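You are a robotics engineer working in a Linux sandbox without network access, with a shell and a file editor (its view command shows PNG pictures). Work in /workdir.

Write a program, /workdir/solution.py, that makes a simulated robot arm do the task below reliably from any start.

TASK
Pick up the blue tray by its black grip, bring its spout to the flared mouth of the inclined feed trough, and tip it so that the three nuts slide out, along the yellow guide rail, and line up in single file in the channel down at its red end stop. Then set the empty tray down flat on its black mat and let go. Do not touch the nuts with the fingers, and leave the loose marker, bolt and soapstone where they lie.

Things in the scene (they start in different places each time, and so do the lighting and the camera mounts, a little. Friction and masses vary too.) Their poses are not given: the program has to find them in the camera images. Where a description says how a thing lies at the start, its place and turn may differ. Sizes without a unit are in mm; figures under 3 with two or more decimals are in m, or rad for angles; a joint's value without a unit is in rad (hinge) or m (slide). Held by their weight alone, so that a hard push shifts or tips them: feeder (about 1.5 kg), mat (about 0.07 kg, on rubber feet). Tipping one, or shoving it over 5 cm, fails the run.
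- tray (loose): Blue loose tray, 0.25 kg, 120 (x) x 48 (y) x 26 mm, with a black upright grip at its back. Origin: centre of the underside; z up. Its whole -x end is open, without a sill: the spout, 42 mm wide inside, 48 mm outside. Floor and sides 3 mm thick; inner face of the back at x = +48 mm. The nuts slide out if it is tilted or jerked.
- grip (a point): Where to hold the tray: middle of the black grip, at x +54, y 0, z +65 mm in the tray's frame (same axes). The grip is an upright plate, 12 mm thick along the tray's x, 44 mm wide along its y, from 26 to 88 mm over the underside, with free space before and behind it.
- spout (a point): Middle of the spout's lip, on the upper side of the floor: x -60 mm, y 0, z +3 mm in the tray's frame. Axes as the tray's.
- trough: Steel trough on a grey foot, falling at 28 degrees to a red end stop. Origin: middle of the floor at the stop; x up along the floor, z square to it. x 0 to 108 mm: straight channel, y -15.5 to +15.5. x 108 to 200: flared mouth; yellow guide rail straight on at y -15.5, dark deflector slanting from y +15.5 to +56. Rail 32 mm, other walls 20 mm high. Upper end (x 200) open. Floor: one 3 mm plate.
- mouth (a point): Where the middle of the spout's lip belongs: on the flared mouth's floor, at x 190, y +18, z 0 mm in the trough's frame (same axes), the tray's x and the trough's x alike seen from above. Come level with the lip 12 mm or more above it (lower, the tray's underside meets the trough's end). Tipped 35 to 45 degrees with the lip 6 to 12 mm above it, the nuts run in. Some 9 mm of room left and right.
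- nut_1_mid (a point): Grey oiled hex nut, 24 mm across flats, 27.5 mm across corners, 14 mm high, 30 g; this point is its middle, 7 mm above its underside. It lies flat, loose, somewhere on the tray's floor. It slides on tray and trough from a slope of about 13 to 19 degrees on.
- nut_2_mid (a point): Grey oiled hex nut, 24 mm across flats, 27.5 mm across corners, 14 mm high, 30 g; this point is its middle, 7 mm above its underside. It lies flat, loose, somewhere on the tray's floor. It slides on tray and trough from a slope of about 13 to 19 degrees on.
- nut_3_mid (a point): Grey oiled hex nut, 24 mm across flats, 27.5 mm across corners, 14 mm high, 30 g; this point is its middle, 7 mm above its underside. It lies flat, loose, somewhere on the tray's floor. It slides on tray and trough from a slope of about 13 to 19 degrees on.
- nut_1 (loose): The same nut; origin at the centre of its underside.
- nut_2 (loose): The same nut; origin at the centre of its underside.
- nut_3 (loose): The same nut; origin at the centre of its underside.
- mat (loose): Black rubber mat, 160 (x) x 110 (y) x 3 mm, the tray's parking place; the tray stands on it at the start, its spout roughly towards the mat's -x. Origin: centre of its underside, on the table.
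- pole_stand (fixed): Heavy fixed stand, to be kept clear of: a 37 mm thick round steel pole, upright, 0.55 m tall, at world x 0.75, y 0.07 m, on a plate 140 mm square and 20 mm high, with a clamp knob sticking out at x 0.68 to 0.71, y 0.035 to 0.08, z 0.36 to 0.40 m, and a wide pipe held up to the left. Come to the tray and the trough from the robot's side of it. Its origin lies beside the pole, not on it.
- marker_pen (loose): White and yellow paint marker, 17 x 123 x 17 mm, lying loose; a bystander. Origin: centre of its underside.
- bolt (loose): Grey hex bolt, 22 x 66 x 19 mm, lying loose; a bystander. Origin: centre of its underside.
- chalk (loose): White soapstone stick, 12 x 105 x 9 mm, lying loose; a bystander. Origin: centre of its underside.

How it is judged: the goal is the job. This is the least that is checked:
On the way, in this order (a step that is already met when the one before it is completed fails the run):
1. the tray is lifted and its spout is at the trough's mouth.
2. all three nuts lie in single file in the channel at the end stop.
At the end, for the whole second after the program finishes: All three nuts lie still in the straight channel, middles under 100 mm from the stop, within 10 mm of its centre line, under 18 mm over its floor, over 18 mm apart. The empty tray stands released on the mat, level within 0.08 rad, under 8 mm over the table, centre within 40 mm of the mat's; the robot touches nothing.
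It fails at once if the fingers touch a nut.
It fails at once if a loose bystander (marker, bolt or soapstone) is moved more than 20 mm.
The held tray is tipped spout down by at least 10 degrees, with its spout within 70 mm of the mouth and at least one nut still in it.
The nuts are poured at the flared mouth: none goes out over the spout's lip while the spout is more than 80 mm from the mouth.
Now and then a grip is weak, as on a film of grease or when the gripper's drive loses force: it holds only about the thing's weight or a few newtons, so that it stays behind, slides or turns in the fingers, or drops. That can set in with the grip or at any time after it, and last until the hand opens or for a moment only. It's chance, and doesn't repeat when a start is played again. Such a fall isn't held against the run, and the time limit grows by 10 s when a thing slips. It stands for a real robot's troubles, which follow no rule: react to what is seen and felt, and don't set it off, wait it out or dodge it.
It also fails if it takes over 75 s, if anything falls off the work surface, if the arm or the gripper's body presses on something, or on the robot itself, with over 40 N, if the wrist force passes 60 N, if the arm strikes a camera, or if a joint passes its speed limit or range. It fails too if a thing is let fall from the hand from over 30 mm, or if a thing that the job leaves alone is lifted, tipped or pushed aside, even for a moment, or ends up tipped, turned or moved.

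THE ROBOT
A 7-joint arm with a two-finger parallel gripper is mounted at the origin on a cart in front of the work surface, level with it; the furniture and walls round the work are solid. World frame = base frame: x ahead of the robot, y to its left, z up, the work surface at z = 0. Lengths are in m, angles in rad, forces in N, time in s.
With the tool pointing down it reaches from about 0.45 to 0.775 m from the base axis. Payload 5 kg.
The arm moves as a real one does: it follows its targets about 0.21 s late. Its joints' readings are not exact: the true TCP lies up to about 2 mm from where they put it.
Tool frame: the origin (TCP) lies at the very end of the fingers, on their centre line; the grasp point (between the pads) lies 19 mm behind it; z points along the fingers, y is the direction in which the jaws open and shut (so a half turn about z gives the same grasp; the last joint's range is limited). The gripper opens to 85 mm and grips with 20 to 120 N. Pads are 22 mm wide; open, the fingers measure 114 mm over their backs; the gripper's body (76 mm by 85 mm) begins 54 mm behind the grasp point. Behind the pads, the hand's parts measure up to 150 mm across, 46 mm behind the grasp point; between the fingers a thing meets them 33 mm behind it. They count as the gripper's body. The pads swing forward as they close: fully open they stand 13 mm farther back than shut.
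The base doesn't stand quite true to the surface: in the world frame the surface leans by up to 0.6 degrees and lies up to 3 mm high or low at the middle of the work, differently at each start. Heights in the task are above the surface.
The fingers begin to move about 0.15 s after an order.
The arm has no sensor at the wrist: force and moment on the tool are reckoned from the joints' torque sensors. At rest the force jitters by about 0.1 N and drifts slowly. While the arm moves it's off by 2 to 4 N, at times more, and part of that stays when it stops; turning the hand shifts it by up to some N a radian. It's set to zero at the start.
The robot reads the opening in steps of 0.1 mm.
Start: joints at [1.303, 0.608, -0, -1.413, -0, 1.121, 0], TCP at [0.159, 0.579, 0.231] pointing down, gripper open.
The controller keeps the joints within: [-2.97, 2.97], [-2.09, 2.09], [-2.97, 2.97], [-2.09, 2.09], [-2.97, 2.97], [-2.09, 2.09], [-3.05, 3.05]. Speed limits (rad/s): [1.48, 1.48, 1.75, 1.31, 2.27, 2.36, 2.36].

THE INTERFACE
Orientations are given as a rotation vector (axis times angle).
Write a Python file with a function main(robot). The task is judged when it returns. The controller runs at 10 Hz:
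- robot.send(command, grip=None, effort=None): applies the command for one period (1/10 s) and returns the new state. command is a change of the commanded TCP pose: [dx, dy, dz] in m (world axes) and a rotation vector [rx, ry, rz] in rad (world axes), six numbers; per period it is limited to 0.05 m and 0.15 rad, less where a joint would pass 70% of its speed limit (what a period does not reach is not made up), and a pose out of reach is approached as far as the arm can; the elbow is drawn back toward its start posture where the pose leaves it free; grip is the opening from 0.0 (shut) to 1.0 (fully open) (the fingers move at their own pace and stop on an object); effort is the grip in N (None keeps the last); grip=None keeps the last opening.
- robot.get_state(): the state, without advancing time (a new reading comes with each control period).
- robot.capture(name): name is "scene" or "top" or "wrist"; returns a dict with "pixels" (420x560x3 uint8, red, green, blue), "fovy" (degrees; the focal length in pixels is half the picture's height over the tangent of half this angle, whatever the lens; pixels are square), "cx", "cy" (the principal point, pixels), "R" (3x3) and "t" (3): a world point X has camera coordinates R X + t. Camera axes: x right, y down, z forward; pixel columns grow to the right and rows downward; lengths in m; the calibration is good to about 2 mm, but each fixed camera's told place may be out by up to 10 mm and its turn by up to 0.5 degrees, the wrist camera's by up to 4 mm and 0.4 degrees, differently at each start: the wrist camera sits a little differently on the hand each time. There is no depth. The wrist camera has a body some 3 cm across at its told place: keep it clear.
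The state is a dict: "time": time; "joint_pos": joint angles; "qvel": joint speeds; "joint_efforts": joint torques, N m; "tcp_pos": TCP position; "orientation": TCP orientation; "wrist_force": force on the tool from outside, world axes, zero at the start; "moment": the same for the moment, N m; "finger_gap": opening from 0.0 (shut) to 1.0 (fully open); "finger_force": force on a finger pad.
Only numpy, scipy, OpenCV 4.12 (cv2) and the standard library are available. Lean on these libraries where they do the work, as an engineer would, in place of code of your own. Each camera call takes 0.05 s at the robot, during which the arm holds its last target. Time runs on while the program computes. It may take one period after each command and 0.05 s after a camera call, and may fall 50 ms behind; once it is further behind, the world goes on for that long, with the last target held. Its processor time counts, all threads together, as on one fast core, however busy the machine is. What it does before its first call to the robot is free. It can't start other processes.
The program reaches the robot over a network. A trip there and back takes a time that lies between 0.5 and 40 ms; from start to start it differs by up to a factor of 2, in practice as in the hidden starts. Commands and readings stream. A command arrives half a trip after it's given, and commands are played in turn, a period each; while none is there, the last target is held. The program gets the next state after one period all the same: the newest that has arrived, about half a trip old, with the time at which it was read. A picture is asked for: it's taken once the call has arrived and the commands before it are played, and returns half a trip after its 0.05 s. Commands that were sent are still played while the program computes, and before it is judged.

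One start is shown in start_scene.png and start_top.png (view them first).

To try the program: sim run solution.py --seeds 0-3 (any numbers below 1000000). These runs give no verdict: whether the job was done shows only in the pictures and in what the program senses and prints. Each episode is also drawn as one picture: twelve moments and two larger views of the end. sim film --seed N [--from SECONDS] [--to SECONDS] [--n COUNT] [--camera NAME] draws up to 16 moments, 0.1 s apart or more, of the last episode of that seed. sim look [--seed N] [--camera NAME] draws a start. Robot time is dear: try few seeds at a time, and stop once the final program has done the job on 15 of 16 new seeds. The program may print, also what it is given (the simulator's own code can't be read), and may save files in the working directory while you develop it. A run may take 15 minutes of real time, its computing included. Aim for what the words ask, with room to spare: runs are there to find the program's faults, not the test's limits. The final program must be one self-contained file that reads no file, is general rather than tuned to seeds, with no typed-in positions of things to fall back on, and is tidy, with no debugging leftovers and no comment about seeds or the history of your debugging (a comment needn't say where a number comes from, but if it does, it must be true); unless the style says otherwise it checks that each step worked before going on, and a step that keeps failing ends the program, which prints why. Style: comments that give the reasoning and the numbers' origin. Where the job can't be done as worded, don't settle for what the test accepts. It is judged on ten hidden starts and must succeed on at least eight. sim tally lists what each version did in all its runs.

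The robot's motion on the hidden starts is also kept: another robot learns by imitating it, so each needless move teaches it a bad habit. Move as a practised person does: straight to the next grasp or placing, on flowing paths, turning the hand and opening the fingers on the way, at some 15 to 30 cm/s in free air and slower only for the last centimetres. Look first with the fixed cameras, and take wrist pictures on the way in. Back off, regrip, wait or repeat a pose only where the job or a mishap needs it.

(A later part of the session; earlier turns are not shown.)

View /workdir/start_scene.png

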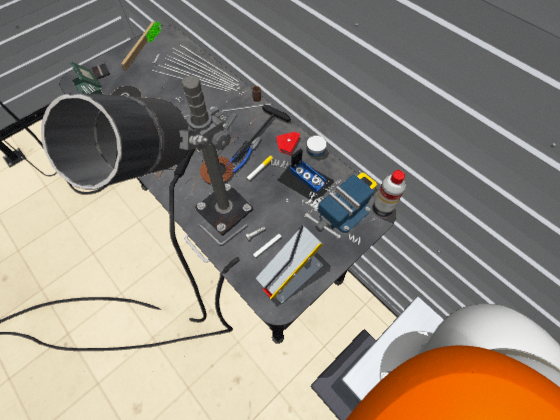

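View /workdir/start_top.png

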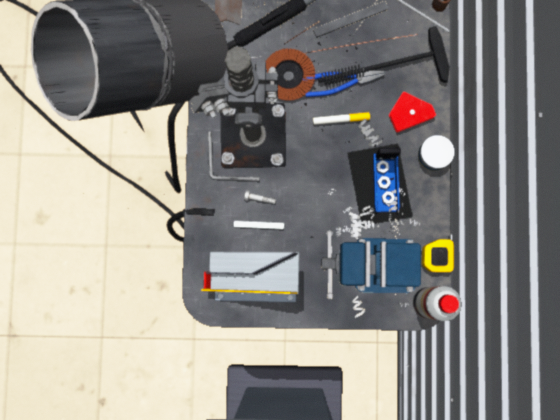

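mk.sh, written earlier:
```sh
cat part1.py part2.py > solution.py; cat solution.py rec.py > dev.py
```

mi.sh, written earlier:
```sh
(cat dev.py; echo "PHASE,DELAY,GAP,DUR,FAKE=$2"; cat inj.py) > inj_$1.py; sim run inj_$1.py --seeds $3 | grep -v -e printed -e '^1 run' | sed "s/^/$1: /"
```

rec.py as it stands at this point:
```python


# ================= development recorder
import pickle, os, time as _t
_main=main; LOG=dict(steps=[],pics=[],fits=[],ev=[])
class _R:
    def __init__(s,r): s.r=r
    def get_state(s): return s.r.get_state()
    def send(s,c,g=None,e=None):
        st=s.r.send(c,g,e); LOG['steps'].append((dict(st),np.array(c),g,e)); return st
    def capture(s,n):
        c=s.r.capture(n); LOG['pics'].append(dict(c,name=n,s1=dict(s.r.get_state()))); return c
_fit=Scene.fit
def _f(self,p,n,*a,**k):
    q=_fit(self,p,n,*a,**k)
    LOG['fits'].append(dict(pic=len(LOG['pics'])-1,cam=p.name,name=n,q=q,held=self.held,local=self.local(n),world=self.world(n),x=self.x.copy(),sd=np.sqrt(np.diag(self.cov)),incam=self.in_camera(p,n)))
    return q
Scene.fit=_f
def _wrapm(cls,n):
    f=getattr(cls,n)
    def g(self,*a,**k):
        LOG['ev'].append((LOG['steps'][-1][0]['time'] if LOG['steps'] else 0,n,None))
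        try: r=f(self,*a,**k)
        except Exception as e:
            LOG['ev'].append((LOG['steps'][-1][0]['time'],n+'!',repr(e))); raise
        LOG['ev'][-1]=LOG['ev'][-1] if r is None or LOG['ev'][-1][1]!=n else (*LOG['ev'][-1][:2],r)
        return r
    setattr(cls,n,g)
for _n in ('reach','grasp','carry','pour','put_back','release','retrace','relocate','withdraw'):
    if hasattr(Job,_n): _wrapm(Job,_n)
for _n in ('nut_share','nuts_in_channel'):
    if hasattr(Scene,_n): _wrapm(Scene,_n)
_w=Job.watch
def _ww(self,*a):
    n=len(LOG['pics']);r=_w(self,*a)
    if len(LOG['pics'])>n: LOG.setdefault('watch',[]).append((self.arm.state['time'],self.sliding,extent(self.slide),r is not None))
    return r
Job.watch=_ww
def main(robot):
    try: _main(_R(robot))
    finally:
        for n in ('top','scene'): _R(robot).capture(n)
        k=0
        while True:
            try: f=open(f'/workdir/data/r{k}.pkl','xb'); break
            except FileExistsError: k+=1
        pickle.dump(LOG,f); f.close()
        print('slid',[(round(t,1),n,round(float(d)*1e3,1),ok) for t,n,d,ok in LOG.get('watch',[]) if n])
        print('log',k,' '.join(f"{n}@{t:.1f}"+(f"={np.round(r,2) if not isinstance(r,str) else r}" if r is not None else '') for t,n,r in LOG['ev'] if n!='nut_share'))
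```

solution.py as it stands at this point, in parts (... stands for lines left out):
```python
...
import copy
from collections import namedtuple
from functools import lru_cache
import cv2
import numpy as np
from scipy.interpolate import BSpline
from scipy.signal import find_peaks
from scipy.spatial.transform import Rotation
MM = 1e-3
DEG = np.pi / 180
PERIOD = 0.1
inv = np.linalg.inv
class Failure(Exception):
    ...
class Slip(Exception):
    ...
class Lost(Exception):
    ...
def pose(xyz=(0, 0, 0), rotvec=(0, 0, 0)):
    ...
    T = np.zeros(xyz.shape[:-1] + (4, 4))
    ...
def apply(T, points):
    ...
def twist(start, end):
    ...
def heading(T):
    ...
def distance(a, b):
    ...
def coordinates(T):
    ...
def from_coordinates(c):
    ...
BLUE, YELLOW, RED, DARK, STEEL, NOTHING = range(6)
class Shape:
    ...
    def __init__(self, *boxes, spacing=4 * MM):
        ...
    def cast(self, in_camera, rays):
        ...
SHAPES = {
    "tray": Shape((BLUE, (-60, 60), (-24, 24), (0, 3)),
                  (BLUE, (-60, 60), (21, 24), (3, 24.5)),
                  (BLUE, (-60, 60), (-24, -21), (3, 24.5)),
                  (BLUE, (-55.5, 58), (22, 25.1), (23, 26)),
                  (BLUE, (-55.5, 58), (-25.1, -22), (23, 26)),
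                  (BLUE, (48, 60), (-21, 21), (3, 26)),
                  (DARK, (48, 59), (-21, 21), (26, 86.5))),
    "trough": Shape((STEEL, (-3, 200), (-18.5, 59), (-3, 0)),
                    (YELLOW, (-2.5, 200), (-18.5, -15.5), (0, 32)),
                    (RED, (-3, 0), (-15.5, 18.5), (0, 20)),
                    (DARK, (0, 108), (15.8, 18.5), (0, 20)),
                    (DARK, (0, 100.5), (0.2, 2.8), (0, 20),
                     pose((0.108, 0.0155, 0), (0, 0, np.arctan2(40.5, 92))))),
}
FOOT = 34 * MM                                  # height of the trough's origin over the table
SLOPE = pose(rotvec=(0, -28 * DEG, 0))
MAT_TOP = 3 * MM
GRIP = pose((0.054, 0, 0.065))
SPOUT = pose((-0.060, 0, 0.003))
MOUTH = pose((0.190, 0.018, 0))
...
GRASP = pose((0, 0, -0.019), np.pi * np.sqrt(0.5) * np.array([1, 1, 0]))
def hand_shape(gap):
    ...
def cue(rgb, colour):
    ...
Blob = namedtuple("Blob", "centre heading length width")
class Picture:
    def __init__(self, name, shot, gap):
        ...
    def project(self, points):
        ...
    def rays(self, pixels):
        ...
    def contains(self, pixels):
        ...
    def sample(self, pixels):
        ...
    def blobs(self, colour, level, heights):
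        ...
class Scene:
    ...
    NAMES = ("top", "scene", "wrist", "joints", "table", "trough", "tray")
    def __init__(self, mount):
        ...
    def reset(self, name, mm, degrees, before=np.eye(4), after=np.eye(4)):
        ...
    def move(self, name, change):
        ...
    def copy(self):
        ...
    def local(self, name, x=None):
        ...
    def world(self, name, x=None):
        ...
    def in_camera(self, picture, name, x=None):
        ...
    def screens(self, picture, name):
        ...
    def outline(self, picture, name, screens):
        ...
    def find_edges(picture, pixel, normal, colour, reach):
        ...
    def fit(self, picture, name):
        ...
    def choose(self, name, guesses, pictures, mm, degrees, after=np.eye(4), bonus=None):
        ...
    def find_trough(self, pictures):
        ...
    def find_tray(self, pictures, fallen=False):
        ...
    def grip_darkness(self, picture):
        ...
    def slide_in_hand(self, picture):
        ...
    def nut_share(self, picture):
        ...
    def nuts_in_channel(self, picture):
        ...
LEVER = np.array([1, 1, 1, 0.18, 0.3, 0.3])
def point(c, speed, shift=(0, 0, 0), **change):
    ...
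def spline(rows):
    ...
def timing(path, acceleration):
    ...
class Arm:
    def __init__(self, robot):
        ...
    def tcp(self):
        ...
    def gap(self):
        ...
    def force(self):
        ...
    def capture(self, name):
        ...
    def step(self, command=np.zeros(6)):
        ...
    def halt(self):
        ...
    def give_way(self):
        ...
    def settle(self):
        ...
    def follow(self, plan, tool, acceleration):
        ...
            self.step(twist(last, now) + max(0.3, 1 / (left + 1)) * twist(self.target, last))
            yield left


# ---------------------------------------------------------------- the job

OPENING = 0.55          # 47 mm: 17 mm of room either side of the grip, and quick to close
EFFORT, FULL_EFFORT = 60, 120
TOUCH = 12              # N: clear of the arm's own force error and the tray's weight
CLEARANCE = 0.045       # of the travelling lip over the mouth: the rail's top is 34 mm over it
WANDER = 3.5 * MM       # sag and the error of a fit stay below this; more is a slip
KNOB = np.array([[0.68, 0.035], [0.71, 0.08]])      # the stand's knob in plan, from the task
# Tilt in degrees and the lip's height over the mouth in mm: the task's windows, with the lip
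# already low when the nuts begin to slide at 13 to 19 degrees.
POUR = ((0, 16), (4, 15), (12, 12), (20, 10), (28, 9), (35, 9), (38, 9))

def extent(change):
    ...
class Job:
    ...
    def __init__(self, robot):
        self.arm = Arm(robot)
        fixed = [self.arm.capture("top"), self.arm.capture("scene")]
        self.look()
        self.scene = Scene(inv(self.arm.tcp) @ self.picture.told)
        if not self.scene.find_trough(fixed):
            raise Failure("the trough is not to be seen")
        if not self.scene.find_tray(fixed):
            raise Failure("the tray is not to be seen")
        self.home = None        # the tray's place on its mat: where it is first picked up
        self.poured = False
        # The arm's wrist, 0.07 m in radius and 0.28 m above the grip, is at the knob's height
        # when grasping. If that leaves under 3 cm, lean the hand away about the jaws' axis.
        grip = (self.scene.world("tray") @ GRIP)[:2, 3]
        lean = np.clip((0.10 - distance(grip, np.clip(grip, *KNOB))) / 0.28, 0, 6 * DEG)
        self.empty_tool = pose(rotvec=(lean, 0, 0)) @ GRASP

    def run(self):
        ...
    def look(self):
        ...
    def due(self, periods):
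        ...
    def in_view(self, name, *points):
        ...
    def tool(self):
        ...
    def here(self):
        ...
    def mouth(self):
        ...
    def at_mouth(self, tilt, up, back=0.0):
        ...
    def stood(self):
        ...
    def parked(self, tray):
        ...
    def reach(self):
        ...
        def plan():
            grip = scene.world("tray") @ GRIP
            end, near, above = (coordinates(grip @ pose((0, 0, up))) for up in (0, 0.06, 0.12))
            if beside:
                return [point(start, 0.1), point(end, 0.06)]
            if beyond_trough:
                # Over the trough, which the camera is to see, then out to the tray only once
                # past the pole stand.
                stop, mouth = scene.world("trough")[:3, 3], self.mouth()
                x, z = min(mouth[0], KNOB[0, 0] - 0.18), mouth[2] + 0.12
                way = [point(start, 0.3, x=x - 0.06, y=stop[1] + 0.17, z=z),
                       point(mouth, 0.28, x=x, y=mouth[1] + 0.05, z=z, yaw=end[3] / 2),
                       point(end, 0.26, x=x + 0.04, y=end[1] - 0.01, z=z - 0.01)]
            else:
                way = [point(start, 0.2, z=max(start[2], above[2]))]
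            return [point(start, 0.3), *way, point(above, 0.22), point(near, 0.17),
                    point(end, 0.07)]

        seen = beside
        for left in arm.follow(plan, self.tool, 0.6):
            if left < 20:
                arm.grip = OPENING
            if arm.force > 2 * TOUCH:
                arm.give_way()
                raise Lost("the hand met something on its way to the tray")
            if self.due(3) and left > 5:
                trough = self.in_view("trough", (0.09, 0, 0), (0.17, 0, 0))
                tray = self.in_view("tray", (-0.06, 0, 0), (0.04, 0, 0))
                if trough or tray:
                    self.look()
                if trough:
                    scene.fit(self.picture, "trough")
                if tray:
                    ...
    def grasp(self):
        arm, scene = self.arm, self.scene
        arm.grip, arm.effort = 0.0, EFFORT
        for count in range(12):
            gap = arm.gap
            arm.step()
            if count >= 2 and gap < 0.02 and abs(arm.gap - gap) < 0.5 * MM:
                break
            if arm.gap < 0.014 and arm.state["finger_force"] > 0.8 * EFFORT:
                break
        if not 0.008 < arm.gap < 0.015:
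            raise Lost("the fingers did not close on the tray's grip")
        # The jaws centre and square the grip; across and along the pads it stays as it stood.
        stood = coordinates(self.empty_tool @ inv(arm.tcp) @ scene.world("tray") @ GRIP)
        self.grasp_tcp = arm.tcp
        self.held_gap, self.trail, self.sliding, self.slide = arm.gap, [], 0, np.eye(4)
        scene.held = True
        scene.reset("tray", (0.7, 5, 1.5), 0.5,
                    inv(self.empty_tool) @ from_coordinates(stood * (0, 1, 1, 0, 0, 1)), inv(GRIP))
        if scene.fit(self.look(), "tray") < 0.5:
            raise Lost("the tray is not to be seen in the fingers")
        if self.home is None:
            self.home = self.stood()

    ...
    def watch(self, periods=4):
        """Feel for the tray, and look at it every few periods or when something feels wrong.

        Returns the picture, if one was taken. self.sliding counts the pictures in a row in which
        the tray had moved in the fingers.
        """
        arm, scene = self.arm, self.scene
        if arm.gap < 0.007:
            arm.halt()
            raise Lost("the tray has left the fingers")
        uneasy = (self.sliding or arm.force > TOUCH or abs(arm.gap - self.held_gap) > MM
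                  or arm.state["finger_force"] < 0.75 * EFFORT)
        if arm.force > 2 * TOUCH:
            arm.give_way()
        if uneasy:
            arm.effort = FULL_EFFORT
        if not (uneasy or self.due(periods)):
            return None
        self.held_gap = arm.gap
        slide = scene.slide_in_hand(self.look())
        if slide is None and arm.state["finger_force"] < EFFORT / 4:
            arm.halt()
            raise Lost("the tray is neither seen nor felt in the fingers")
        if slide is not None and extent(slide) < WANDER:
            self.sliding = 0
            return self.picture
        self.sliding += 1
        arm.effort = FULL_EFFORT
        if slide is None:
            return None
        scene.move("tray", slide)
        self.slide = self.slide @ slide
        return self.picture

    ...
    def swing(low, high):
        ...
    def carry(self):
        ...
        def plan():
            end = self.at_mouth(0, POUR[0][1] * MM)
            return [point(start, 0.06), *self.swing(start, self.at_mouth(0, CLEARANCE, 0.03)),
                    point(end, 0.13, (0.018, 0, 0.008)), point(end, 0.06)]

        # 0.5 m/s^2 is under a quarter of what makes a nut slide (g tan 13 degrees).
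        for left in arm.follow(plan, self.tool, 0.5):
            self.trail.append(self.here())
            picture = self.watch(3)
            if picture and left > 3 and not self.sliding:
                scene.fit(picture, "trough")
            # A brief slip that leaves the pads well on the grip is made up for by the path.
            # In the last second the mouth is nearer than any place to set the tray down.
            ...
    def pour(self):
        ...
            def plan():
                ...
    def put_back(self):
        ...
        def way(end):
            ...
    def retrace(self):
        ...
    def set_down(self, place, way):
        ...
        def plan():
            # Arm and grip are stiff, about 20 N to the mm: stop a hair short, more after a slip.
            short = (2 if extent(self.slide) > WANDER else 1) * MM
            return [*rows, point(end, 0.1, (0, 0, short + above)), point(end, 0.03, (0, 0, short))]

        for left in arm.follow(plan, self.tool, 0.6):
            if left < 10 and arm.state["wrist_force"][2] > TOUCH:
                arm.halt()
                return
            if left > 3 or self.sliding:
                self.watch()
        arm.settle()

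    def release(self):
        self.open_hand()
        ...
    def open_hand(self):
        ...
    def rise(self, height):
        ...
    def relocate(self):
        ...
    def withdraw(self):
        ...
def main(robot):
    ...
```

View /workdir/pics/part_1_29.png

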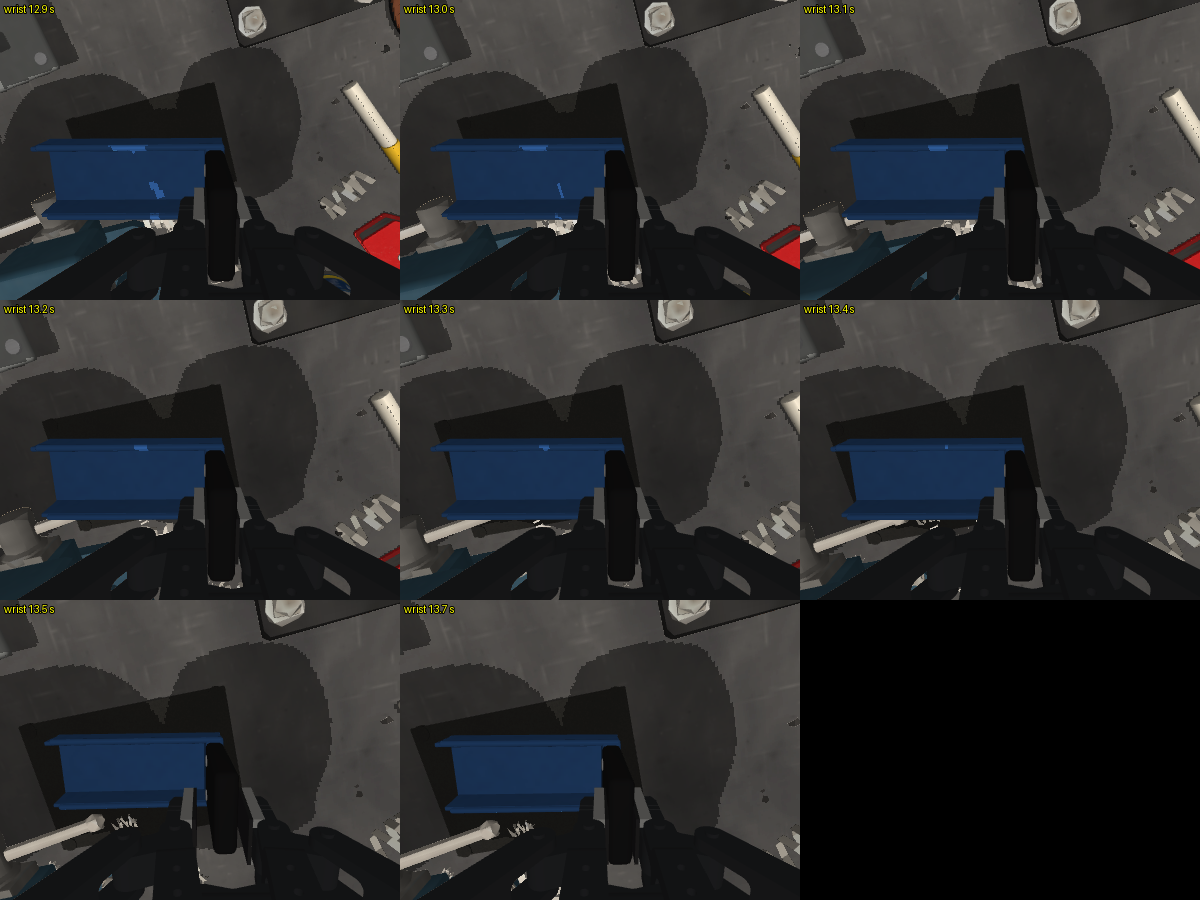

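```bash
cd /workdir; python3 - <<'E'
s=open('part2.py').read()
def rep(a,b):
    global s
    assert s.count(a)==1,a
    s=s.replace(a,b)
rep("EFFORT, FULL_EFFORT = 60, 120","LIGHT, FIRM, TIGHT = 20, 60, 120     # N: grip for setting down, for carrying, and after a slip")
rep("arm.grip, arm.effort = 0.0, EFFORT","arm.grip, arm.effort = 0.0, FIRM")
rep("> 0.8 * EFFORT","> 0.8 * FIRM")
rep('''                  or arm.state["finger_force"] < 0.75 * EFFORT)
''','''                  or arm.state["finger_force"] < 0.75 * min(arm.effort, FIRM))
''')
rep('''        if uneasy:
            arm.effort = FULL_EFFORT
''','''        if uneasy:
            arm.effort = TIGHT
''')
rep("        arm.effort = FULL_EFFORT\n        if slide","        arm.effort = TIGHT\n        if slide")
s=s.replace("EFFORT / 4","LIGHT / 2")
rep('''            if left > 3 or self.sliding:
                self.watch()
''','''            if left > 3 or self.sliding:
                self.watch(0 if left == 4 else 4)
            # Should the tray now slip and land early, a light grip yields instead of ramming it.
            if left < 8:
                arm.effort = LIGHT
''')
open('part2.py','w').write(s)
E
sh mk.sh; grep -n EFFORT solution.py; (sh mi.sh I "'put_back',27,.3,1,False" 29 > oA & sh mi.sh K "'put_back',29,.17,1,False" 29 > oE & sim run dev.py --seeds 30-31 > oF; wait); cat oA oE oF
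```

```text
I: seed 29: stopped at 15.54 s: the force at the wrist passed 60 N (15.54 s, 0.05 s of it while the program computed)
I:   peaks (forces smoothed over 0.04 s; joint_speed as a share of its limit): {'wrist_N': 60.26, 'joint_speed': 0.49}
I:     the tray is slipping: setting it down to grip it anew
I: seed 29 drawn, picture: /workdir/pics/film_47_29.png
K: seed 29: stopped at 13.92 s: the force at the wrist passed 60 N (13.92 s, 0.05 s of it while the program computed)
K:   peaks (forces smoothed over 0.04 s; joint_speed as a share of its limit): {'wrist_N': 61.89, 'joint_speed': 0.51}
K: seed 29 drawn, picture: /workdir/pics/film_46_29.png
seed 30: ran (16.87 s, 0.05 s of it while the program computed)
  peaks (forces smoothed over 0.04 s; joint_speed as a share of its limit): {'wrist_N': 8.39, 'joint_speed': 0.53}
  printed:
    Done: three nuts in the channel, the tray on its mat.
    slid []
    log 29 reach@0.0 grasp@5.0 carry@5.5 pour@8.6 put_back@10.5 release@14.3 withdraw@14.6 nuts_in_channel@15.4=3
seed 31: ran (19.08 s, 0.05 s of it while the program computed)
  peaks (forces smoothed over 0.04 s; joint_speed as a share of its limit): {'wrist_N': 8.43, 'joint_speed': 0.58}
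  printed:
    Done: three nuts in the channel, the tray on its mat.
    slid []
    log 28 reach@0.0 grasp@5.4 carry@5.9 pour@9.8 put_back@11.8 release@16.6 withdraw@16.9 nuts_in_channel@17.6=3
seed 30 drawn, picture: /workdir/pics/film_45_30.png
seed 31 drawn, picture: /workdir/pics/film_45_31.png
2 run
```

```bash
cd /workdir; python3 show.py 29 s 13 14.7 | cut -c1-100; sed -i "s/        for n in ('top','scene'): _R(robot).capture(n)/        try:\n            for n in ('top','scene'): _R(robot).capture(n)\n        except BaseException: pass/" rec.py; sh mk.sh; ls -t data | head -3; sim film --seed 29 --from 5.4 --to 10 --n 16 --camera wrist
```

View /workdir/pics/film_47_29.png

```text
13.00 [ 656.8 -143.2  197.8] v 220 w 0.34 0.0 60 gap 11.2 F 63.6 [-1.5 -0.5 -3.7] [-0.24, 0.8, 0.05,
13.10 [ 660.4 -141.6  184. ] v 211 w 0.20 0.0 60 gap 11.2 F 63.6 [ 0.2  0.7 -0.8] [-0.24, 0.82, 0.06
13.20 [ 662.3 -140.7  165.9] v 193 w 0.12 0.0 60 gap 11.2 F 63.6 [-1.6 -0.9 -2.5] [-0.24, 0.85, 0.06
13.30 [ 663.2 -140.2  146.7] v 170 w 0.07 0.0 60 gap 11.2 F 63.6 [-0.8  2.  -1.5] [-0.24, 0.87, 0.06
13.46 [ 663.4 -139.9  120.3] v 145 w 0.04 0.0 20 gap 11.2 F 63.6 [-1.8  2.2 -2.6] [-0.24, 0.91, 0.06
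13.56 [ 663.6 -139.9  108. ] v 120 w 0.02 0.0 20 gap 11.2 F 63.6 [-0.4  0.2 -2.2] [-0.24, 0.92, 0.06
13.66 [ 663.6 -139.8   95.5] v 96 w 0.01 0.0 20 gap 11.2 F 63.6 [-0.8  1.6 -1.6] [-0.24, 0.94, 0.06,
13.82 [ 663.4 -139.8   78.9] v 75 w 0.00 0.0 20 gap 11.2 F 63.6 [ 0.6  0.6 -1.6] [-0.24, 0.96, 0.06,
13.93 [ 663.5 -139.8   72.3] v 57 w 0.00 0.0 20 gap 11.2 F 63.6 [-3.3  1.8 -1.9] [-0.24, 0.97, 0.05,
14.03 [ 663.4 -139.8   66. ] v 42 w 0.00 0.0 20 gap 11.2 F 63.6 [-1.   1.2 -2.9] [-0.24, 0.98, 0.05,
14.12 [ 663.4 -139.8   60.6] v 19 w 0.00 0.0 20 gap 11.2 F 63.6 [-1.6  0.7 -1.3] [-0.23, 0.99, 0.05,
14.22 [ 663.4 -139.8   56.7] v 0 w 0.00 0.0 20 gap 11.2 F 63.6 [-0.6  0.5 -1.9] [-0.23, 0.99, 0.05, 
14.32 [ 663.4 -139.8   54.6] v 0 w 0.00 0.0 20 gap 11.2 F 63.6 [-0.7 -0.9 -2.3] [-0.23, 1.0, 0.05, -
14.43 [ 663.4 -139.8   53.7] v 0 w 0.00 0.55 20 gap 11.7 F 22.0 [ 0.2 -0.2 -1. ] [-0.23, 1.0, 0.04, 
14.53 [ 663.4 -139.8   53.5] v 0 w 0.00 0.55 20 gap 16.5 F 0.0 [0.4 0.8 1.9] [-0.23, 1.0, 0.04, -1.2
14.62 [ 663.5 -139.8   53.4] v 0 w 0.00 0.55 20 gap 31.2 F 0.0 [0.7 1.3 2.4] [-0.23, 1.0, 0.04, -1.2
r29.pkl
r28.pkl
r27.pkl
picture: /workdir/pics/part_2_29.png
```

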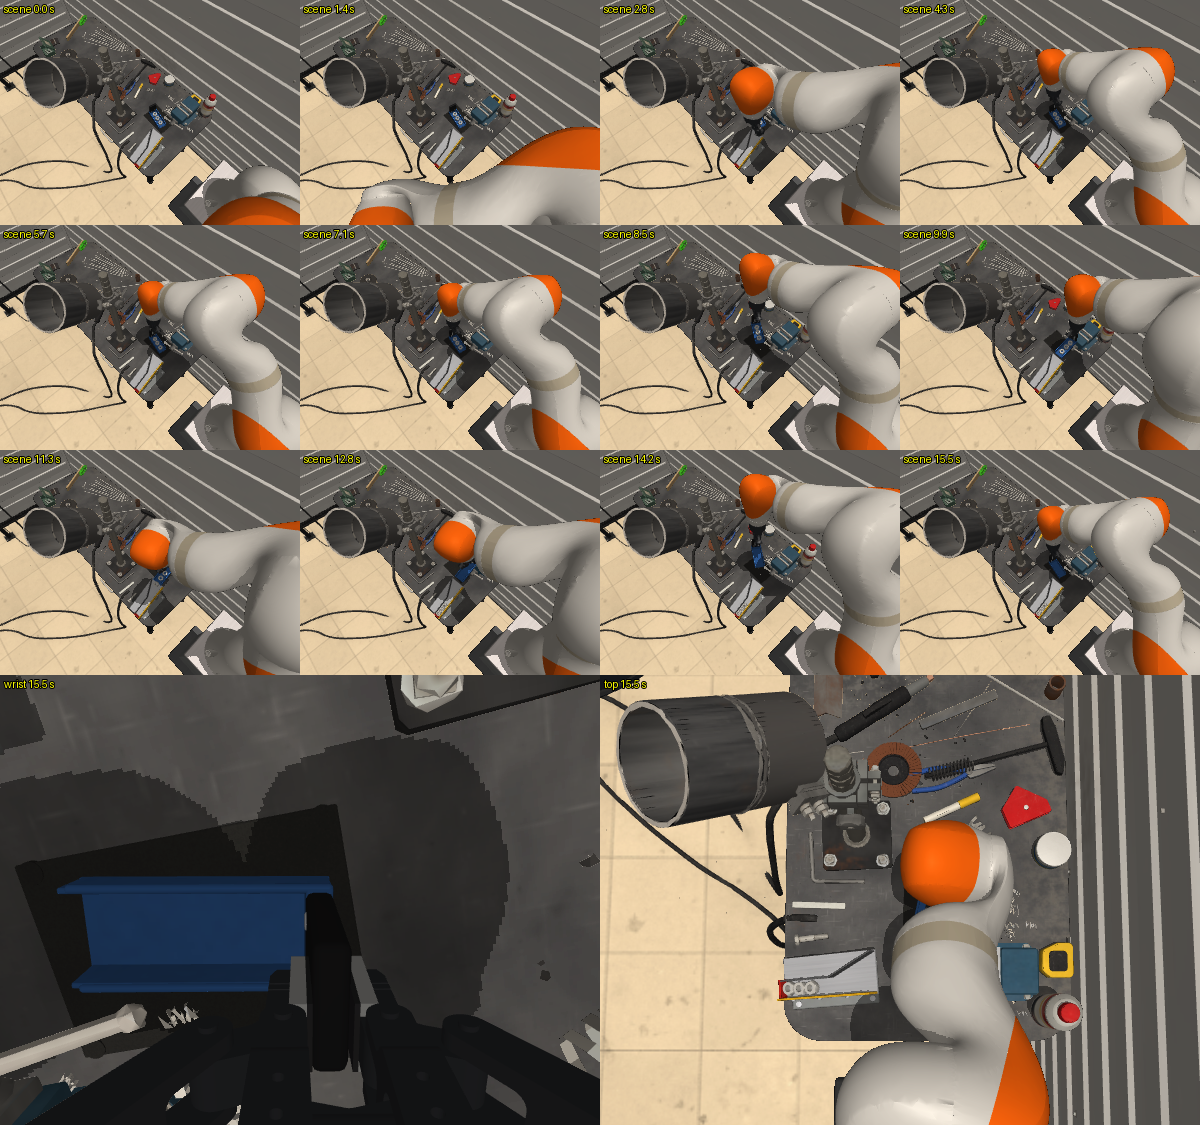

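```bash
cd /workdir; python3 - <<'E'
s=open('part2.py').read()
def rep(a,b):
    global s
    assert s.count(a)==1,a
    s=s.replace(a,b)
rep("LIGHT, FIRM, TIGHT = 20, 60, 120     # N: grip for setting down, for carrying, and after a slip","FIRM, TIGHT = 60, 120   # N: the grip for carrying, and after a sign of slipping\nSLACK = 12              # N: a pad force below this does not hold the tray level")
rep("0.75 * min(arm.effort, FIRM))","0.75 * FIRM)")
s=s.replace("LIGHT / 2","SLACK")
rep('''            # Should the tray now slip and land early, a light grip yields instead of ramming it.
            if left < 8:
                arm.effort = LIGHT
''','')
rep('''            if left > 3 or self.sliding:
                self.watch(0 if left == 4 else 4)
''','''            # A last look comes as late as a slip can still be allowed for before touching down.
            if left >= 3 or self.sliding:
                self.watch(0 if left == 3 else 4)
''')
rep("is 34 mm over it","is 33 mm over it")
rep("a pad force below this does not hold the tray level","a pad force below this means that the grip has given out")
rep('''        self.poured = False
''','''        self.poured = self.trough_seen = False
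''')
rep('''                    scene.fit(self.picture, "trough")
''','''                    self.trough_seen |= scene.fit(self.picture, "trough") > 0.7
''')
rep('''                scene.fit(picture, "trough")
''','''                self.trough_seen |= scene.fit(picture, "trough") > 0.7
            if left == 6 and not self.trough_seen:
                raise Failure("the wrist camera cannot confirm where the trough's mouth is")
''')
rep("about 20 N to the mm","some 20 N to the mm")
open('part2.py','w').write(s)
E
sh mk.sh; sed 's/lean = np.clip((0.10 -/lean = np.clip((0.50 -/' dev.py > lean.py; sim run lean.py --seeds 20 | grep -v printed; python3 summ.py 30 30; awk 'length>100' solution.py; python3 -m pyflakes solution.py 2>/dev/null; cat solution.py
```

```text
seed 20: ran (18.52 s, 0.06 s of it while the program computed)
  peaks (forces smoothed over 0.04 s; joint_speed as a share of its limit): {'wrist_N': 9.78, 'joint_speed': 0.59}
    Done: three nuts in the channel, the tray on its mat.
    slid []
    log 30 reach@0.0 grasp@5.1 carry@5.6 pour@9.5 put_back@11.5 release@16.0 withdraw@16.3 nuts_in_channel@17.0=3
seed 20 drawn, picture: /workdir/pics/film_48_20.png
1 run
30 minq 0.84 inhand0 [-0.   0.2 -0.5  0.1  0.1 -6.1] dmax [0.2 0.3 1.7 0.2 0.2 0.5] foot 32.8 mouth [439.4  15.4 126.9] grip [ 676.7 -120.4] knob 173 106 Fmin 58 q4 -2.03 q7 -2.34
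        """Visible model points between two colours: point, pixel, normal into the colour, colour."""
        guesses = [(0, 0, 0), (6, 0, 0), (18, 0, 0), (32, 0, 0), (6, 10, 0), (6, 0, 12), (6, 0, -12)]
            raise Failure("the tray is empty and parked, but three nuts are not seen in the channel")
"""Pour three nuts from a tray into an inclined trough and put the tray back on its mat.

The fixed cameras find tray and trough to a centimetre or two. Box models of the two are
then fitted to the colour edges of every picture, in one Kalman filter that also estimates the
cameras' mounting errors and the table's lean. Wrist pictures taken in passing bring the error
down to a millimetre or two and, once the tray is held, show whether it moves in the fingers.
The paths are splines whose control points follow the estimates while the arm is under way.
"""
import copy
from collections import namedtuple
from functools import lru_cache

import cv2
import numpy as np
from scipy.interpolate import BSpline
from scipy.signal import find_peaks
from scipy.spatial.transform import Rotation

MM = 1e-3
DEG = np.pi / 180
PERIOD = 0.1
inv = np.linalg.inv


class Failure(Exception):
    """The job cannot go on; the message says why."""


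class Slip(Exception):
    """The tray is still between the fingers, but not held well enough to go on."""


class Lost(Exception):
    """The tray is not between the fingers."""


# ---------------------------------------------------------------- geometry

def pose(xyz=(0, 0, 0), rotvec=(0, 0, 0)):
    """4x4 transform; stacks of vectors give a stack of transforms."""
    xyz = np.asarray(xyz, float)
    T = np.zeros(xyz.shape[:-1] + (4, 4))
    T[..., :3, :3] = Rotation.from_rotvec(np.array(rotvec, float)).as_matrix()
    T[..., :3, 3] = xyz
    T[..., 3, 3] = 1
    return T


def apply(T, points):
    return points @ np.swapaxes(T[..., :3, :3], -1, -2) + T[..., None, :3, 3]


def twist(start, end):
    """Shift and rotation vector, in the parent's axes, that take one pose to another."""
    turn = Rotation.from_matrix(end[:3, :3] @ start[:3, :3].T).as_rotvec()
    return np.r_[end[:3, 3] - start[:3, 3], turn]


def heading(T):
    return np.arctan2(T[1, 0], T[0, 0])


def distance(a, b):
    return np.linalg.norm(np.subtract(a, b), axis=-1)


def coordinates(T):
    """x, y, z, heading, pitch, roll: the coordinates in which paths are laid out."""
    yaw, pitch, roll = Rotation.from_matrix(T[:3, :3]).as_euler("ZYX")
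    # The last joint is at mid range with a tray heading of about -90 degrees: wrap opposite that.
    return np.r_[T[:3, 3], yaw - 2 * np.pi * (yaw > np.pi / 2), pitch, roll]


def from_coordinates(c):
    return pose(c[:3], Rotation.from_euler("ZYX", c[3:6]).as_rotvec())


# ---------------------------------------------------------------- models

# In order of trust: an edge between two colours is looked for with the cue of the earlier one.
BLUE, YELLOW, RED, DARK, STEEL, NOTHING = range(6)


class Shape:
    """Coloured boxes, each (colour, x range, y range, z range in mm[, frame])."""

    def __init__(self, *boxes, spacing=4 * MM):
        self.colour = np.array([box[0] for box in boxes])
        bounds = np.array([box[1:4] for box in boxes], float) * MM
        self.low, self.high = bounds[..., 0], bounds[..., 1]
        frames = np.array([box[4] if len(box) > 4 else np.eye(4) for box in boxes])
        self.to_box = inv(frames)
        points, tangents = [], []
        for T, low, high in zip(frames, self.low, self.high):
            for axis in range(3):
                length = high[axis] - low[axis]
                count = max(1, round(length / spacing))
                for corner in ((0, 0), (0, 1), (1, 0), (1, 1)):
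                    edge = np.tile(np.where(np.insert(corner, axis, 0), high, low), (count, 1))
                    edge[:, axis] += (np.arange(count) + 0.5) / count * length
                    points.append(apply(T, edge))
                    tangents.append(np.tile(T[:3, axis], (count, 1)))
        self.points, self.tangents = np.vstack(points), np.vstack(tangents)

    def cast(self, in_camera, rays):
        """Colour and depth of the first box that each camera ray meets."""
        T = self.to_box @ inv(in_camera)
        per_metre = 1 / (T[:, :3, :3] @ rays.T + 1e-12)
        a = (self.low - T[:, :3, 3])[..., None] * per_metre
        b = (self.high - T[:, :3, 3])[..., None] * per_metre
        enter, leave = np.minimum(a, b).max(1), np.maximum(a, b).min(1)
        depth = np.where((enter < leave) & (enter > 0), enter, np.inf)
        nearest = depth.min(0)
        return np.where(np.isfinite(nearest), self.colour[depth.argmin(0)], NOTHING), nearest


# Sizes are the task's. The tray's rolled rims, the allowances for its rounded edges, the
# trough's wall thickness, its plate's outline and FOOT were measured in wrist pictures.
SHAPES = {
    "tray": Shape((BLUE, (-60, 60), (-24, 24), (0, 3)),
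                  (BLUE, (-60, 60), (21, 24), (3, 24.5)),
                  (BLUE, (-60, 60), (-24, -21), (3, 24.5)),
                  (BLUE, (-55.5, 58), (22, 25.1), (23, 26)),
                  (BLUE, (-55.5, 58), (-25.1, -22), (23, 26)),
                  (BLUE, (48, 60), (-21, 21), (3, 26)),
                  (DARK, (48, 59), (-21, 21), (26, 86.5))),
    "trough": Shape((STEEL, (-3, 200), (-18.5, 59), (-3, 0)),
                    (YELLOW, (-2.5, 200), (-18.5, -15.5), (0, 32)),
                    (RED, (-3, 0), (-15.5, 18.5), (0, 20)),
                    (DARK, (0, 108), (15.8, 18.5), (0, 20)),
                    (DARK, (0, 100.5), (0.2, 2.8), (0, 20),
                     pose((0.108, 0.0155, 0), (0, 0, np.arctan2(40.5, 92))))),
}
FOOT = 34 * MM                                  # height of the trough's origin over the table
SLOPE = pose(rotvec=(0, -28 * DEG, 0))
MAT_TOP = 3 * MM
GRIP = pose((0.054, 0, 0.065))
SPOUT = pose((-0.060, 0, 0.003))
MOUTH = pose((0.190, 0.018, 0))
# The tool in the grip's frame: pointing down, jaws along the tray's x, TCP 19 mm past the grasp
# point. Of the two such grasps this one has the camera on the tray's +y, clear of the arm.
GRASP = pose((0, 0, -0.019), np.pi * np.sqrt(0.5) * np.array([1, 1, 0]))


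@lru_cache
def hand_shape(gap):
    """Boxes in the tool frame that cover what fingers and linkage hide from the wrist camera."""
    inner, tip = gap * 85 / 2 - 2, 1 - 13 * gap ** 2
    boxes = [(DARK, (-18, 18), (-70, 70), (-130, -85))]
    for side in (-1, 1):
        for half, thickness, behind in ((11, 17, 0), (16, 18, 38), (9, 39, 38)):
            across = sorted((side * inner, side * (inner + thickness)))
            boxes.append((DARK, (-half, half), across, (-100, tip - behind)))
    return Shape(*boxes, spacing=1)


# ---------------------------------------------------------------- seeing

def cue(rgb, colour):
    """How much pixels look like a colour, about 0 to 1. Ratios, so that shadows matter little."""
    r, g, b = np.moveaxis(rgb.astype(np.float32), -1, 0)
    total = r + g + b + 30                      # the 30 quietens the noise in black pixels
    if colour == BLUE:
        return (b - (r + g) / 2) / total / 0.22
    if colour == YELLOW:
        return (np.minimum(r, g) - b) / total / 0.2
    if colour == RED:
        return (r - g) / total / 0.4
    return np.log(total) * (-1 if colour == DARK else 1)


Blob = namedtuple("Blob", "centre heading length width")


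class Picture:
    def __init__(self, name, shot, gap):
        self.name, self.gap = name, gap
        self.rgb = np.ascontiguousarray(shot["pixels"], np.uint8)
        self.size = np.array(self.rgb.shape[1::-1])
        self.focal = self.size[1] / 2 / np.tan(shot["fovy"] * DEG / 2)
        self.centre = np.array([shot["cx"], shot["cy"]])
        view = np.eye(4)
        view[:3, :3], view[:3, 3] = shot["R"], shot["t"]
        self.told = inv(view)

    def project(self, points):
        return points[..., :2] / np.maximum(points[..., 2:], 0.01) * self.focal + self.centre

    def rays(self, pixels):
        return np.c_[(pixels - self.centre) / self.focal, np.ones(len(pixels))]

    def contains(self, pixels):
        return np.all((pixels > 4) & (pixels < self.size - 5), axis=-1)

    def sample(self, pixels):
        """Colours at a 2-D array of pixel positions."""
        return cv2.remap(self.rgb, pixels.astype(np.float32), None, cv2.INTER_LINEAR,
                         borderMode=cv2.BORDER_REPLICATE)

    def blobs(self, colour, level, heights):
        """Rectangles round a colour's blobs, as they would lie at each of the given heights."""
        mask = (cue(self.rgb, colour) > level).astype(np.uint8)
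        mask = cv2.morphologyEx(mask, cv2.MORPH_CLOSE, np.ones((3, 3), np.uint8))
        contours = cv2.findContours(mask, cv2.RETR_EXTERNAL, cv2.CHAIN_APPROX_NONE)[0]
        for contour in (c for c in contours if len(c) >= 10):
            rays = self.rays(contour[:, 0]) @ self.told[:3, :3].T
            for height in heights:
                flat = self.told[:2, 3] + rays[:, :2] * (height - self.told[2, 3]) / rays[:, 2:]
                (x, y), (a, b), angle = cv2.minAreaRect((flat / MM).astype(np.float32))
                yield Blob(np.array([x * MM, y * MM, height]), (angle + 90 * (b > a)) * DEG,
                           max(a, b) * MM, min(a, b) * MM)


class Scene:
    """Kalman filter over small corrections to the poses of cameras, table and things.

    A pose is before @ correction @ after. Things stand in the table's frame, except that a held
    tray is kept in the tool's. "joints" is the error of the arm's reading in a single picture.
    """
    NAMES = ("top", "scene", "wrist", "joints", "table", "trough", "tray")

    def __init__(self, mount):
        self.mount = mount
        self.slot = {name: np.arange(6 * i, 6 * i + 6) for i, name in enumerate(self.NAMES)}
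        self.x = np.zeros(6 * len(self.NAMES))
        self.cov = np.eye(len(self.x))
        self.anchor = {}
        self.held = False
        # Standard deviations: about 0.6 of the error bounds that the task gives.
        self.reset("top", 6, 0.3)
        self.reset("scene", 6, 0.3)
        self.reset("wrist", 2.5, 0.25)
        self.reset("joints", 0.7, 0.1)
        self.reset("table", (0.01, 0.01, 2), (0.35, 0.35, 0.01))

    def reset(self, name, mm, degrees, before=np.eye(4), after=np.eye(4)):
        i = self.slot[name]
        self.x[i] = 0
        self.cov[i, :] = self.cov[:, i] = 0
        self.cov[i, i] = np.r_[np.ones(3) * mm * MM, np.ones(3) * degrees * DEG] ** 2
        self.anchor[name] = before, after

    def move(self, name, change):
        """A thing has moved by a known change of pose, given in its own frame."""
        before, after = self.anchor[name]
        self.anchor[name] = before, after @ change

    def copy(self):
        other = copy.copy(self)
        other.x, other.cov, other.anchor = self.x.copy(), self.cov.copy(), dict(self.anchor)
        return other

    def local(self, name, x=None):
        correction = (self.x if x is None else x)[..., self.slot[name]]
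        before, after = self.anchor[name]
        return before @ pose(correction[..., :3], correction[..., 3:]) @ after

    def world(self, name, x=None):
        return self.local("table", x) @ self.local(name, x)

    def in_camera(self, picture, name, x=None):
        camera = picture.told
        if picture.name == "wrist":
            if name == "tray" and self.held:
                return inv(self.mount @ self.local("wrist", x)) @ self.local(name, x)
            camera = camera @ inv(self.mount) @ self.local("joints", x) @ self.mount
        return inv(camera @ self.local(picture.name, x)) @ self.world(name, x)

    def screens(self, picture, name):
        """The shapes that may hide a thing in a picture, with their poses in the camera."""
        found = []
        if picture.name == "wrist":
            found.append((hand_shape(round(picture.gap, 2)), inv(self.mount @ self.local("wrist"))))
        if name != "tray" and "tray" in self.anchor:
            found.append((SHAPES["tray"], self.in_camera(picture, "tray")))
        return found

    def outline(self, picture, name, screens):
        """Visible model points between two colours: point, pixel, normal into the colour, colour."""
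        shape, T = SHAPES[name], self.in_camera(picture, name)
        pixel = picture.project(apply(T, shape.points))
        along = picture.project(apply(T, shape.points + MM * shape.tangents)) - pixel
        normal = along[:, ::-1] * (1, -1) / (np.linalg.norm(along, axis=1, keepdims=True) + 1e-9)
        a, depth_a = shape.cast(T, picture.rays(pixel - 0.05 * normal))
        b, depth_b = shape.cast(T, picture.rays(pixel + 0.05 * normal))
        keep = (a != b) & picture.contains(pixel)
        for screen, S in screens:
            keep &= screen.cast(S, picture.rays(pixel))[1] > np.minimum(depth_a, depth_b)
        normal[a < b] *= -1
        return shape.points[keep], pixel[keep], normal[keep], np.minimum(a, b)[keep]

    @staticmethod
    def find_edges(picture, pixel, normal, colour, reach):
        """How far along each normal the colour sets in (pixels), and whether it clearly does."""
        offsets = np.arange(-round(reach) - 1.5, round(reach) + 2, 0.5)
        rgb = picture.sample(pixel[:, None] + offsets[:, None] * normal[:, None])
        profile = np.zeros(rgb.shape[:2])
        for c in np.unique(colour):
            profile[colour == c] = cue(rgb[colour == c], c)
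        if reach < 6:
            # A ratio shifts a blurred edge towards its darker side, so undo it for the last pixel.
            light = rgb.sum(-1) + 30.0
            profile *= np.where(colour[:, None] < DARK, light / light[:, -6:].mean(1)[:, None], 1)
        rise, at = profile[:, 4:] - profile[:, :-4], offsets[2:-2]
        best = (rise * np.exp(-0.5 * (at / reach) ** 2))[:, 1:-1].argmax(1) + 1
        left, peak, right = (rise[np.arange(len(rise)), best + k] for k in (-1, 0, 1))
        vertex = 0.5 * (right - left) / np.maximum(2 * peak - left - right, 1e-6)
        return at[best] + 0.5 * np.clip(vertex, -1, 1), peak > 0.2

    def fit(self, picture, name):
        """Update the estimates from a thing's edges in a picture, if at least half of them match.

        Returns the share that matched. The search starts as wide as the estimate is unsure.
        """
        self.reset("joints", 0.7, 0.1)
        prior, information = self.x.copy(), inv(self.cov)
< truncated lines 328-611 >
...self.poured = self.trough_seen = False
        # The arm's wrist, 0.07 m in radius and 0.28 m above the grip, is at the knob's height
        # when grasping. If that leaves under 3 cm, lean the hand away about the jaws' axis.
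        grip = (self.scene.world("tray") @ GRIP)[:2, 3]
        lean = np.clip((0.10 - distance(grip, np.clip(grip, *KNOB))) / 0.28, 0, 6 * DEG)
        self.empty_tool = pose(rotvec=(lean, 0, 0)) @ GRASP

    def run(self):
        for _ in range(4):
            try:
                self.reach()
                self.grasp()
                try:
                    if not self.poured:
                        self.carry()
                        self.pour()
                    self.put_back()
                except Slip as slip:
                    print(f"{slip}: setting it down to grip it anew")
                    self.retrace()
                self.release()
            except Lost as lost:
                print(f"{lost}: looking for it")
                self.relocate()
            if self.poured and self.parked(self.scene.world("tray")):
                self.withdraw()
                return
        raise Failure("four grasps of the tray did not get the job done")

    # ------------------------------------------------------------ where things are

    def look(self):
        self.picture = self.arm.capture("wrist")
        self.picture_time = self.arm.state["time"]
        return self.picture

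    def due(self, periods):
        return self.arm.state["time"] - self.picture_time > (periods + 0.1) * PERIOD

    def in_view(self, name, *points):
        """Whether the wrist camera now sees these points of a thing, clear of the fingers."""
        T = inv(self.arm.tcp @ self.scene.mount) @ self.scene.world(name)
        pixel = self.picture.project(apply(T, np.array(points, float)))
        return self.picture.contains(pixel).all() and pixel[:, 1].max() < 0.7 * self.picture.size[1]

    def tool(self):
        """The TCP in the grip's frame."""
        return inv(self.scene.local("tray") @ GRIP) if self.scene.held else self.empty_tool

    def here(self):
        return coordinates(self.arm.target @ inv(self.tool()))

    def mouth(self):
        trough = self.scene.world("trough")
        return np.r_[(trough @ MOUTH)[:3, 3], heading(trough), 0, 0]

    def at_mouth(self, tilt, up, back=0.0):
        """The grip's coordinates with the lip so far above and behind the mouth, tipped so far."""
        spout = from_coordinates(point(self.mouth(), 0, (back, 0, up), pitch=-tilt))
        return coordinates(spout @ inv(SPOUT) @ GRIP)

    def stood(self):
        """Where the held tray was picked up, with the same errors as its pose in the hand."""
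        return self.grasp_tcp @ self.scene.local("tray") @ inv(self.slide)

    def parked(self, tray):
        """Whether a tray with this pose stands flat at its place on the mat."""
        off = twist(self.home, tray)
        return (np.hypot(*off[:2]) < 0.015 and abs(off[2]) < 4 * MM
                and np.hypot(*off[3:5]) < 3.5 * DEG and abs(off[5]) < 15 * DEG)

    # ------------------------------------------------------------ taking the tray

    def reach(self):
        """Bring the open fingers round the grip, measuring trough and tray on the way."""
        arm, scene, start = self.arm, self.scene, self.here()
        off = (inv(scene.world("tray") @ GRIP) @ from_coordinates(start))[:3, 3]
        beside = abs(off[0]) < 0.012 and np.linalg.norm(off) < 0.05
        beyond_trough = start[1] > scene.world("trough")[1, 3]

        def plan():
            grip = scene.world("tray") @ GRIP
            end, near, above = (coordinates(grip @ pose((0, 0, up))) for up in (0, 0.06, 0.12))
            if beside:
                return [point(start, 0.1), point(end, 0.06)]
            if beyond_trough:
                # Over the trough, which the camera is to see, then out to the tray only once
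                # past the pole stand.
                stop, mouth = scene.world("trough")[:3, 3], self.mouth()
                x, z = min(mouth[0], KNOB[0, 0] - 0.18), mouth[2] + 0.12
                way = [point(start, 0.3, x=x - 0.06, y=stop[1] + 0.17, z=z),
                       point(mouth, 0.28, x=x, y=mouth[1] + 0.05, z=z, yaw=end[3] / 2),
                       point(end, 0.26, x=x + 0.04, y=end[1] - 0.01, z=z - 0.01)]
            else:
                way = [point(start, 0.2, z=max(start[2], above[2]))]
            return [point(start, 0.3), *way, point(above, 0.22), point(near, 0.17),
                    point(end, 0.07)]

        seen = beside
        for left in arm.follow(plan, self.tool, 0.6):
            if left < 20:
                arm.grip = OPENING
            if arm.force > 2 * TOUCH:
                arm.give_way()
                raise Lost("the hand met something on its way to the tray")
            if self.due(3) and left > 5:
                trough = self.in_view("trough", (0.09, 0, 0), (0.17, 0, 0))
                tray = self.in_view("tray", (-0.06, 0, 0), (0.04, 0, 0))
                if trough or tray:
                    self.look()
                if trough:
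                    self.trough_seen |= scene.fit(self.picture, "trough") > 0.7
                if tray:
                    seen |= scene.fit(self.picture, "tray") > 0.7
            if left == 8 and not seen:
                arm.halt()
                raise Lost("the tray is not where it was thought to be")

    def grasp(self):
        arm, scene = self.arm, self.scene
        arm.grip, arm.effort = 0.0, FIRM
        for count in range(12):
            gap = arm.gap
            arm.step()
            if count >= 2 and gap < 0.02 and abs(arm.gap - gap) < 0.5 * MM:
                break
            if arm.gap < 0.014 and arm.state["finger_force"] > 0.8 * FIRM:
                break
        if not 0.008 < arm.gap < 0.015:
            raise Lost("the fingers did not close on the tray's grip")
        # The jaws centre and square the grip; across and along the pads it stays as it stood.
        stood = coordinates(self.empty_tool @ inv(arm.tcp) @ scene.world("tray") @ GRIP)
        self.grasp_tcp = arm.tcp
        self.held_gap, self.trail, self.sliding, self.slide = arm.gap, [], 0, np.eye(4)
        scene.held = True
        scene.reset("tray", (0.7, 5, 1.5), 0.5,
                    inv(self.empty_tool) @ from_coordinates(stood * (0, 1, 1, 0, 0, 1)), inv(GRIP))
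        if scene.fit(self.look(), "tray") < 0.5:
            raise Lost("the tray is not to be seen in the fingers")
        if self.home is None:
            self.home = self.stood()

    # ------------------------------------------------------------ holding it

    def watch(self, periods=4):
        """Feel for the tray, and look at it every few periods or when something feels wrong.

        Returns the picture, if one was taken. self.sliding counts the pictures in a row in which
        the tray had moved in the fingers.
        """
        arm, scene = self.arm, self.scene
        if arm.gap < 0.007:
            arm.halt()
            raise Lost("the tray has left the fingers")
        uneasy = (self.sliding or arm.force > TOUCH or abs(arm.gap - self.held_gap) > MM
                  or arm.state["finger_force"] < 0.75 * FIRM)
        if arm.force > 2 * TOUCH:
            arm.give_way()
        if uneasy:
            arm.effort = TIGHT
        if not (uneasy or self.due(periods)):
            return None
        self.held_gap = arm.gap
        slide = scene.slide_in_hand(self.look())
        if slide is None and arm.state["finger_force"] < SLACK:
            arm.halt()
            raise Lost("the tray is neither seen nor felt in the fingers")
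        if slide is not None and extent(slide) < WANDER:
            self.sliding = 0
            return self.picture
        self.sliding += 1
        arm.effort = TIGHT
        if slide is None:
            return None
        scene.move("tray", slide)
        self.slide = self.slide @ slide
        return self.picture

    @staticmethod
    def swing(low, high):
        """Control points from a place on the table up to a pose at travelling height.

        The spout sweeps close by vise and trough, so most of the rise comes before the turn.
        """
        top = max(high[2], low[2] + 0.03)
        level = dict(pitch=0, roll=0)
        return [point(low, 0.22, z=low[2] + 0.45 * (top - low[2]), **level),
                point(low, 0.26, z=top, yaw=low[3] + 0.12 * (high[3] - low[3]), **level),
                point(low + (high - low) * (0.3, 0.6, 0, 0.6, 0, 0), 0.24, z=top, **level),
                point(high, 0.2)]

    def carry(self):
        """Lift, swing the spout round while rising, and come to the mouth level from behind."""
        arm, scene, start = self.arm, self.scene, self.here()

        def plan():
            end = self.at_mouth(0, POUR[0][1] * MM)
            return [point(start, 0.06), *self.swing(start, self.at_mouth(0, CLEARANCE, 0.03)),
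                    point(end, 0.13, (0.018, 0, 0.008)), point(end, 0.06)]

        # 0.5 m/s^2 is under a quarter of what makes a nut slide (g tan 13 degrees).
        for left in arm.follow(plan, self.tool, 0.5):
            self.trail.append(self.here())
            picture = self.watch(3)
            if picture and left > 3 and not self.sliding:
                self.trough_seen |= scene.fit(picture, "trough") > 0.7
            if left == 6 and not self.trough_seen:
                raise Failure("the wrist camera cannot confirm where the trough's mouth is")
            # A brief slip that leaves the pads well on the grip is made up for by the path.
            # In the last second the mouth is nearer than any place to set the tray down.
            weak = self.sliding >= 2 or arm.state["finger_force"] < SLACK
            if left > 10 and (weak or extent(self.slide) > 0.014):
                raise Slip("the tray is slipping")
        spout = arm.tcp @ scene.local("tray") @ SPOUT
        if distance(spout[:2, 3], self.mouth()[:2]) > 0.015:
            arm.settle()

    def pour(self):
        """Tip about the lip; if a nut is still seen in the tray, on to the task's 45 degrees."""
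        for stages in (POUR, (POUR[-1], (45, 9))):
            def plan():
                return [point(self.at_mouth(tilt * DEG, up * MM), 0.17) for tilt, up in stages]

            for left in self.arm.follow(plan, self.tool, 0.5):
                if left:
                    self.watch()
            for _ in range(5):
                picture = self.watch(0)
                if picture and self.scene.nut_share(picture) < 0.04:
                    self.poured = True
                    return
                self.arm.step()
        raise Failure("a nut stays in the tray at the full tilt")

    def put_back(self):
        start = self.here()

        def way(end):
            if start[4] < -25 * DEG:
                return [point(self.at_mouth(26 * DEG, 0.025, 0.012), 0.26),
                        *self.swing(end, self.at_mouth(8 * DEG, CLEARANCE, 0.03))[::-1]]
            # Picked up again after a fall.
            far = distance(start[:2], end[:2]) > 0.04
            high = max(self.at_mouth(0, CLEARANCE)[2] if far else 0, start[2] + 0.03)
            return self.swing(end, point(start, 0, z=high)[:6])[::-1]

        self.set_down(self.stood() if self.parked(self.stood()) else self.home, way)

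    def retrace(self):
        """Take the tray back the way it came, which is known to be clear."""
        self.place = self.stood()
        if extent(inv(self.place) @ self.arm.tcp @ self.scene.local("tray")) < 5 * MM:
            self.arm.halt()     # it has stayed behind
        else:
            way = [point(c, 0.24) for c in self.trail[-4::-3] if c[2] > self.trail[0][2] + 0.03]
            self.set_down(self.place, lambda end: way)

    def set_down(self, place, way):
        """Take the tray through the control points way(end) to a place."""
        arm, self.place = self.arm, place
        end = coordinates(place @ GRIP)
        rows = [point(self.here(), 0.2), *way(end)]
        above = np.clip((rows[-1][2] - end[2]) / 2, 0, 0.02)

        def plan():
            # Arm and grip are stiff, some 20 N to the mm: stop a hair short, more after a slip.
            short = (2 if extent(self.slide) > WANDER else 1) * MM
            return [*rows, point(end, 0.1, (0, 0, short + above)), point(end, 0.03, (0, 0, short))]

        for left in arm.follow(plan, self.tool, 0.6):
            if left < 10 and arm.state["wrist_force"][2] > TOUCH:
                arm.halt()
                return
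            # A last look comes as late as a slip can still be allowed for before touching down.
            if left >= 3 or self.sliding:
                self.watch(0 if left == 3 else 4)
        arm.settle()

    def release(self):
        self.open_hand()
        self.scene.reset("tray", (3, 3, 1), (0.5, 0.5, 2),
                         inv(self.scene.local("table")) @ self.place)
        if self.scene.fit(self.look(), "tray") < 0.6:
            raise Lost("the tray is not where it was set down")

    def open_hand(self):
        self.arm.grip, self.scene.held = OPENING, False
        for _ in range(10):
            self.arm.step()
            if self.arm.gap > 0.025:
                return
        raise Failure("the fingers do not open")

    def rise(self, height):
        start = self.here()
        for _ in self.arm.follow(lambda: [point(start, 0.2), point(start, 0.2, (0, 0, height))],
                                 self.tool, 0.7):
            pass

    def relocate(self):
        """Find a tray that has fallen or was missed, from higher up each time that fails."""
        arm, scene = self.arm, self.scene
        self.open_hand()
        for height in (0, 0.06, 0.06):
            if height:
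                self.rise(height)
            arm.step()
            arm.step()
            if scene.find_tray([self.look()], fallen=True):
                break
        else:
            if not scene.find_tray([arm.capture("scene"), arm.capture("top")], fallen=True):
                raise Failure("the tray is not to be found standing upright")
            return
        if scene.local("tray")[2, 2] < np.cos(30 * DEG):
            raise Failure("the tray has fallen over")
        self.poured |= scene.nut_share(self.picture) < 0.08

    def withdraw(self):
        """Lift the fingers clear of the grip and count the nuts, now that the arm hides none."""
        self.rise(0.07)
        if not any(self.scene.nuts_in_channel(self.arm.capture(name)) == 3
                   for name in ("top", "scene")):
            raise Failure("the tray is empty and parked, but three nuts are not seen in the channel")


def main(robot):
    cv2.setNumThreads(1)
    try:
        Job(robot).run()
        print("Done: three nuts in the channel, the tray on its mat.")
    except Failure as failure:
        print(f"Stopped: {failure}.")
```

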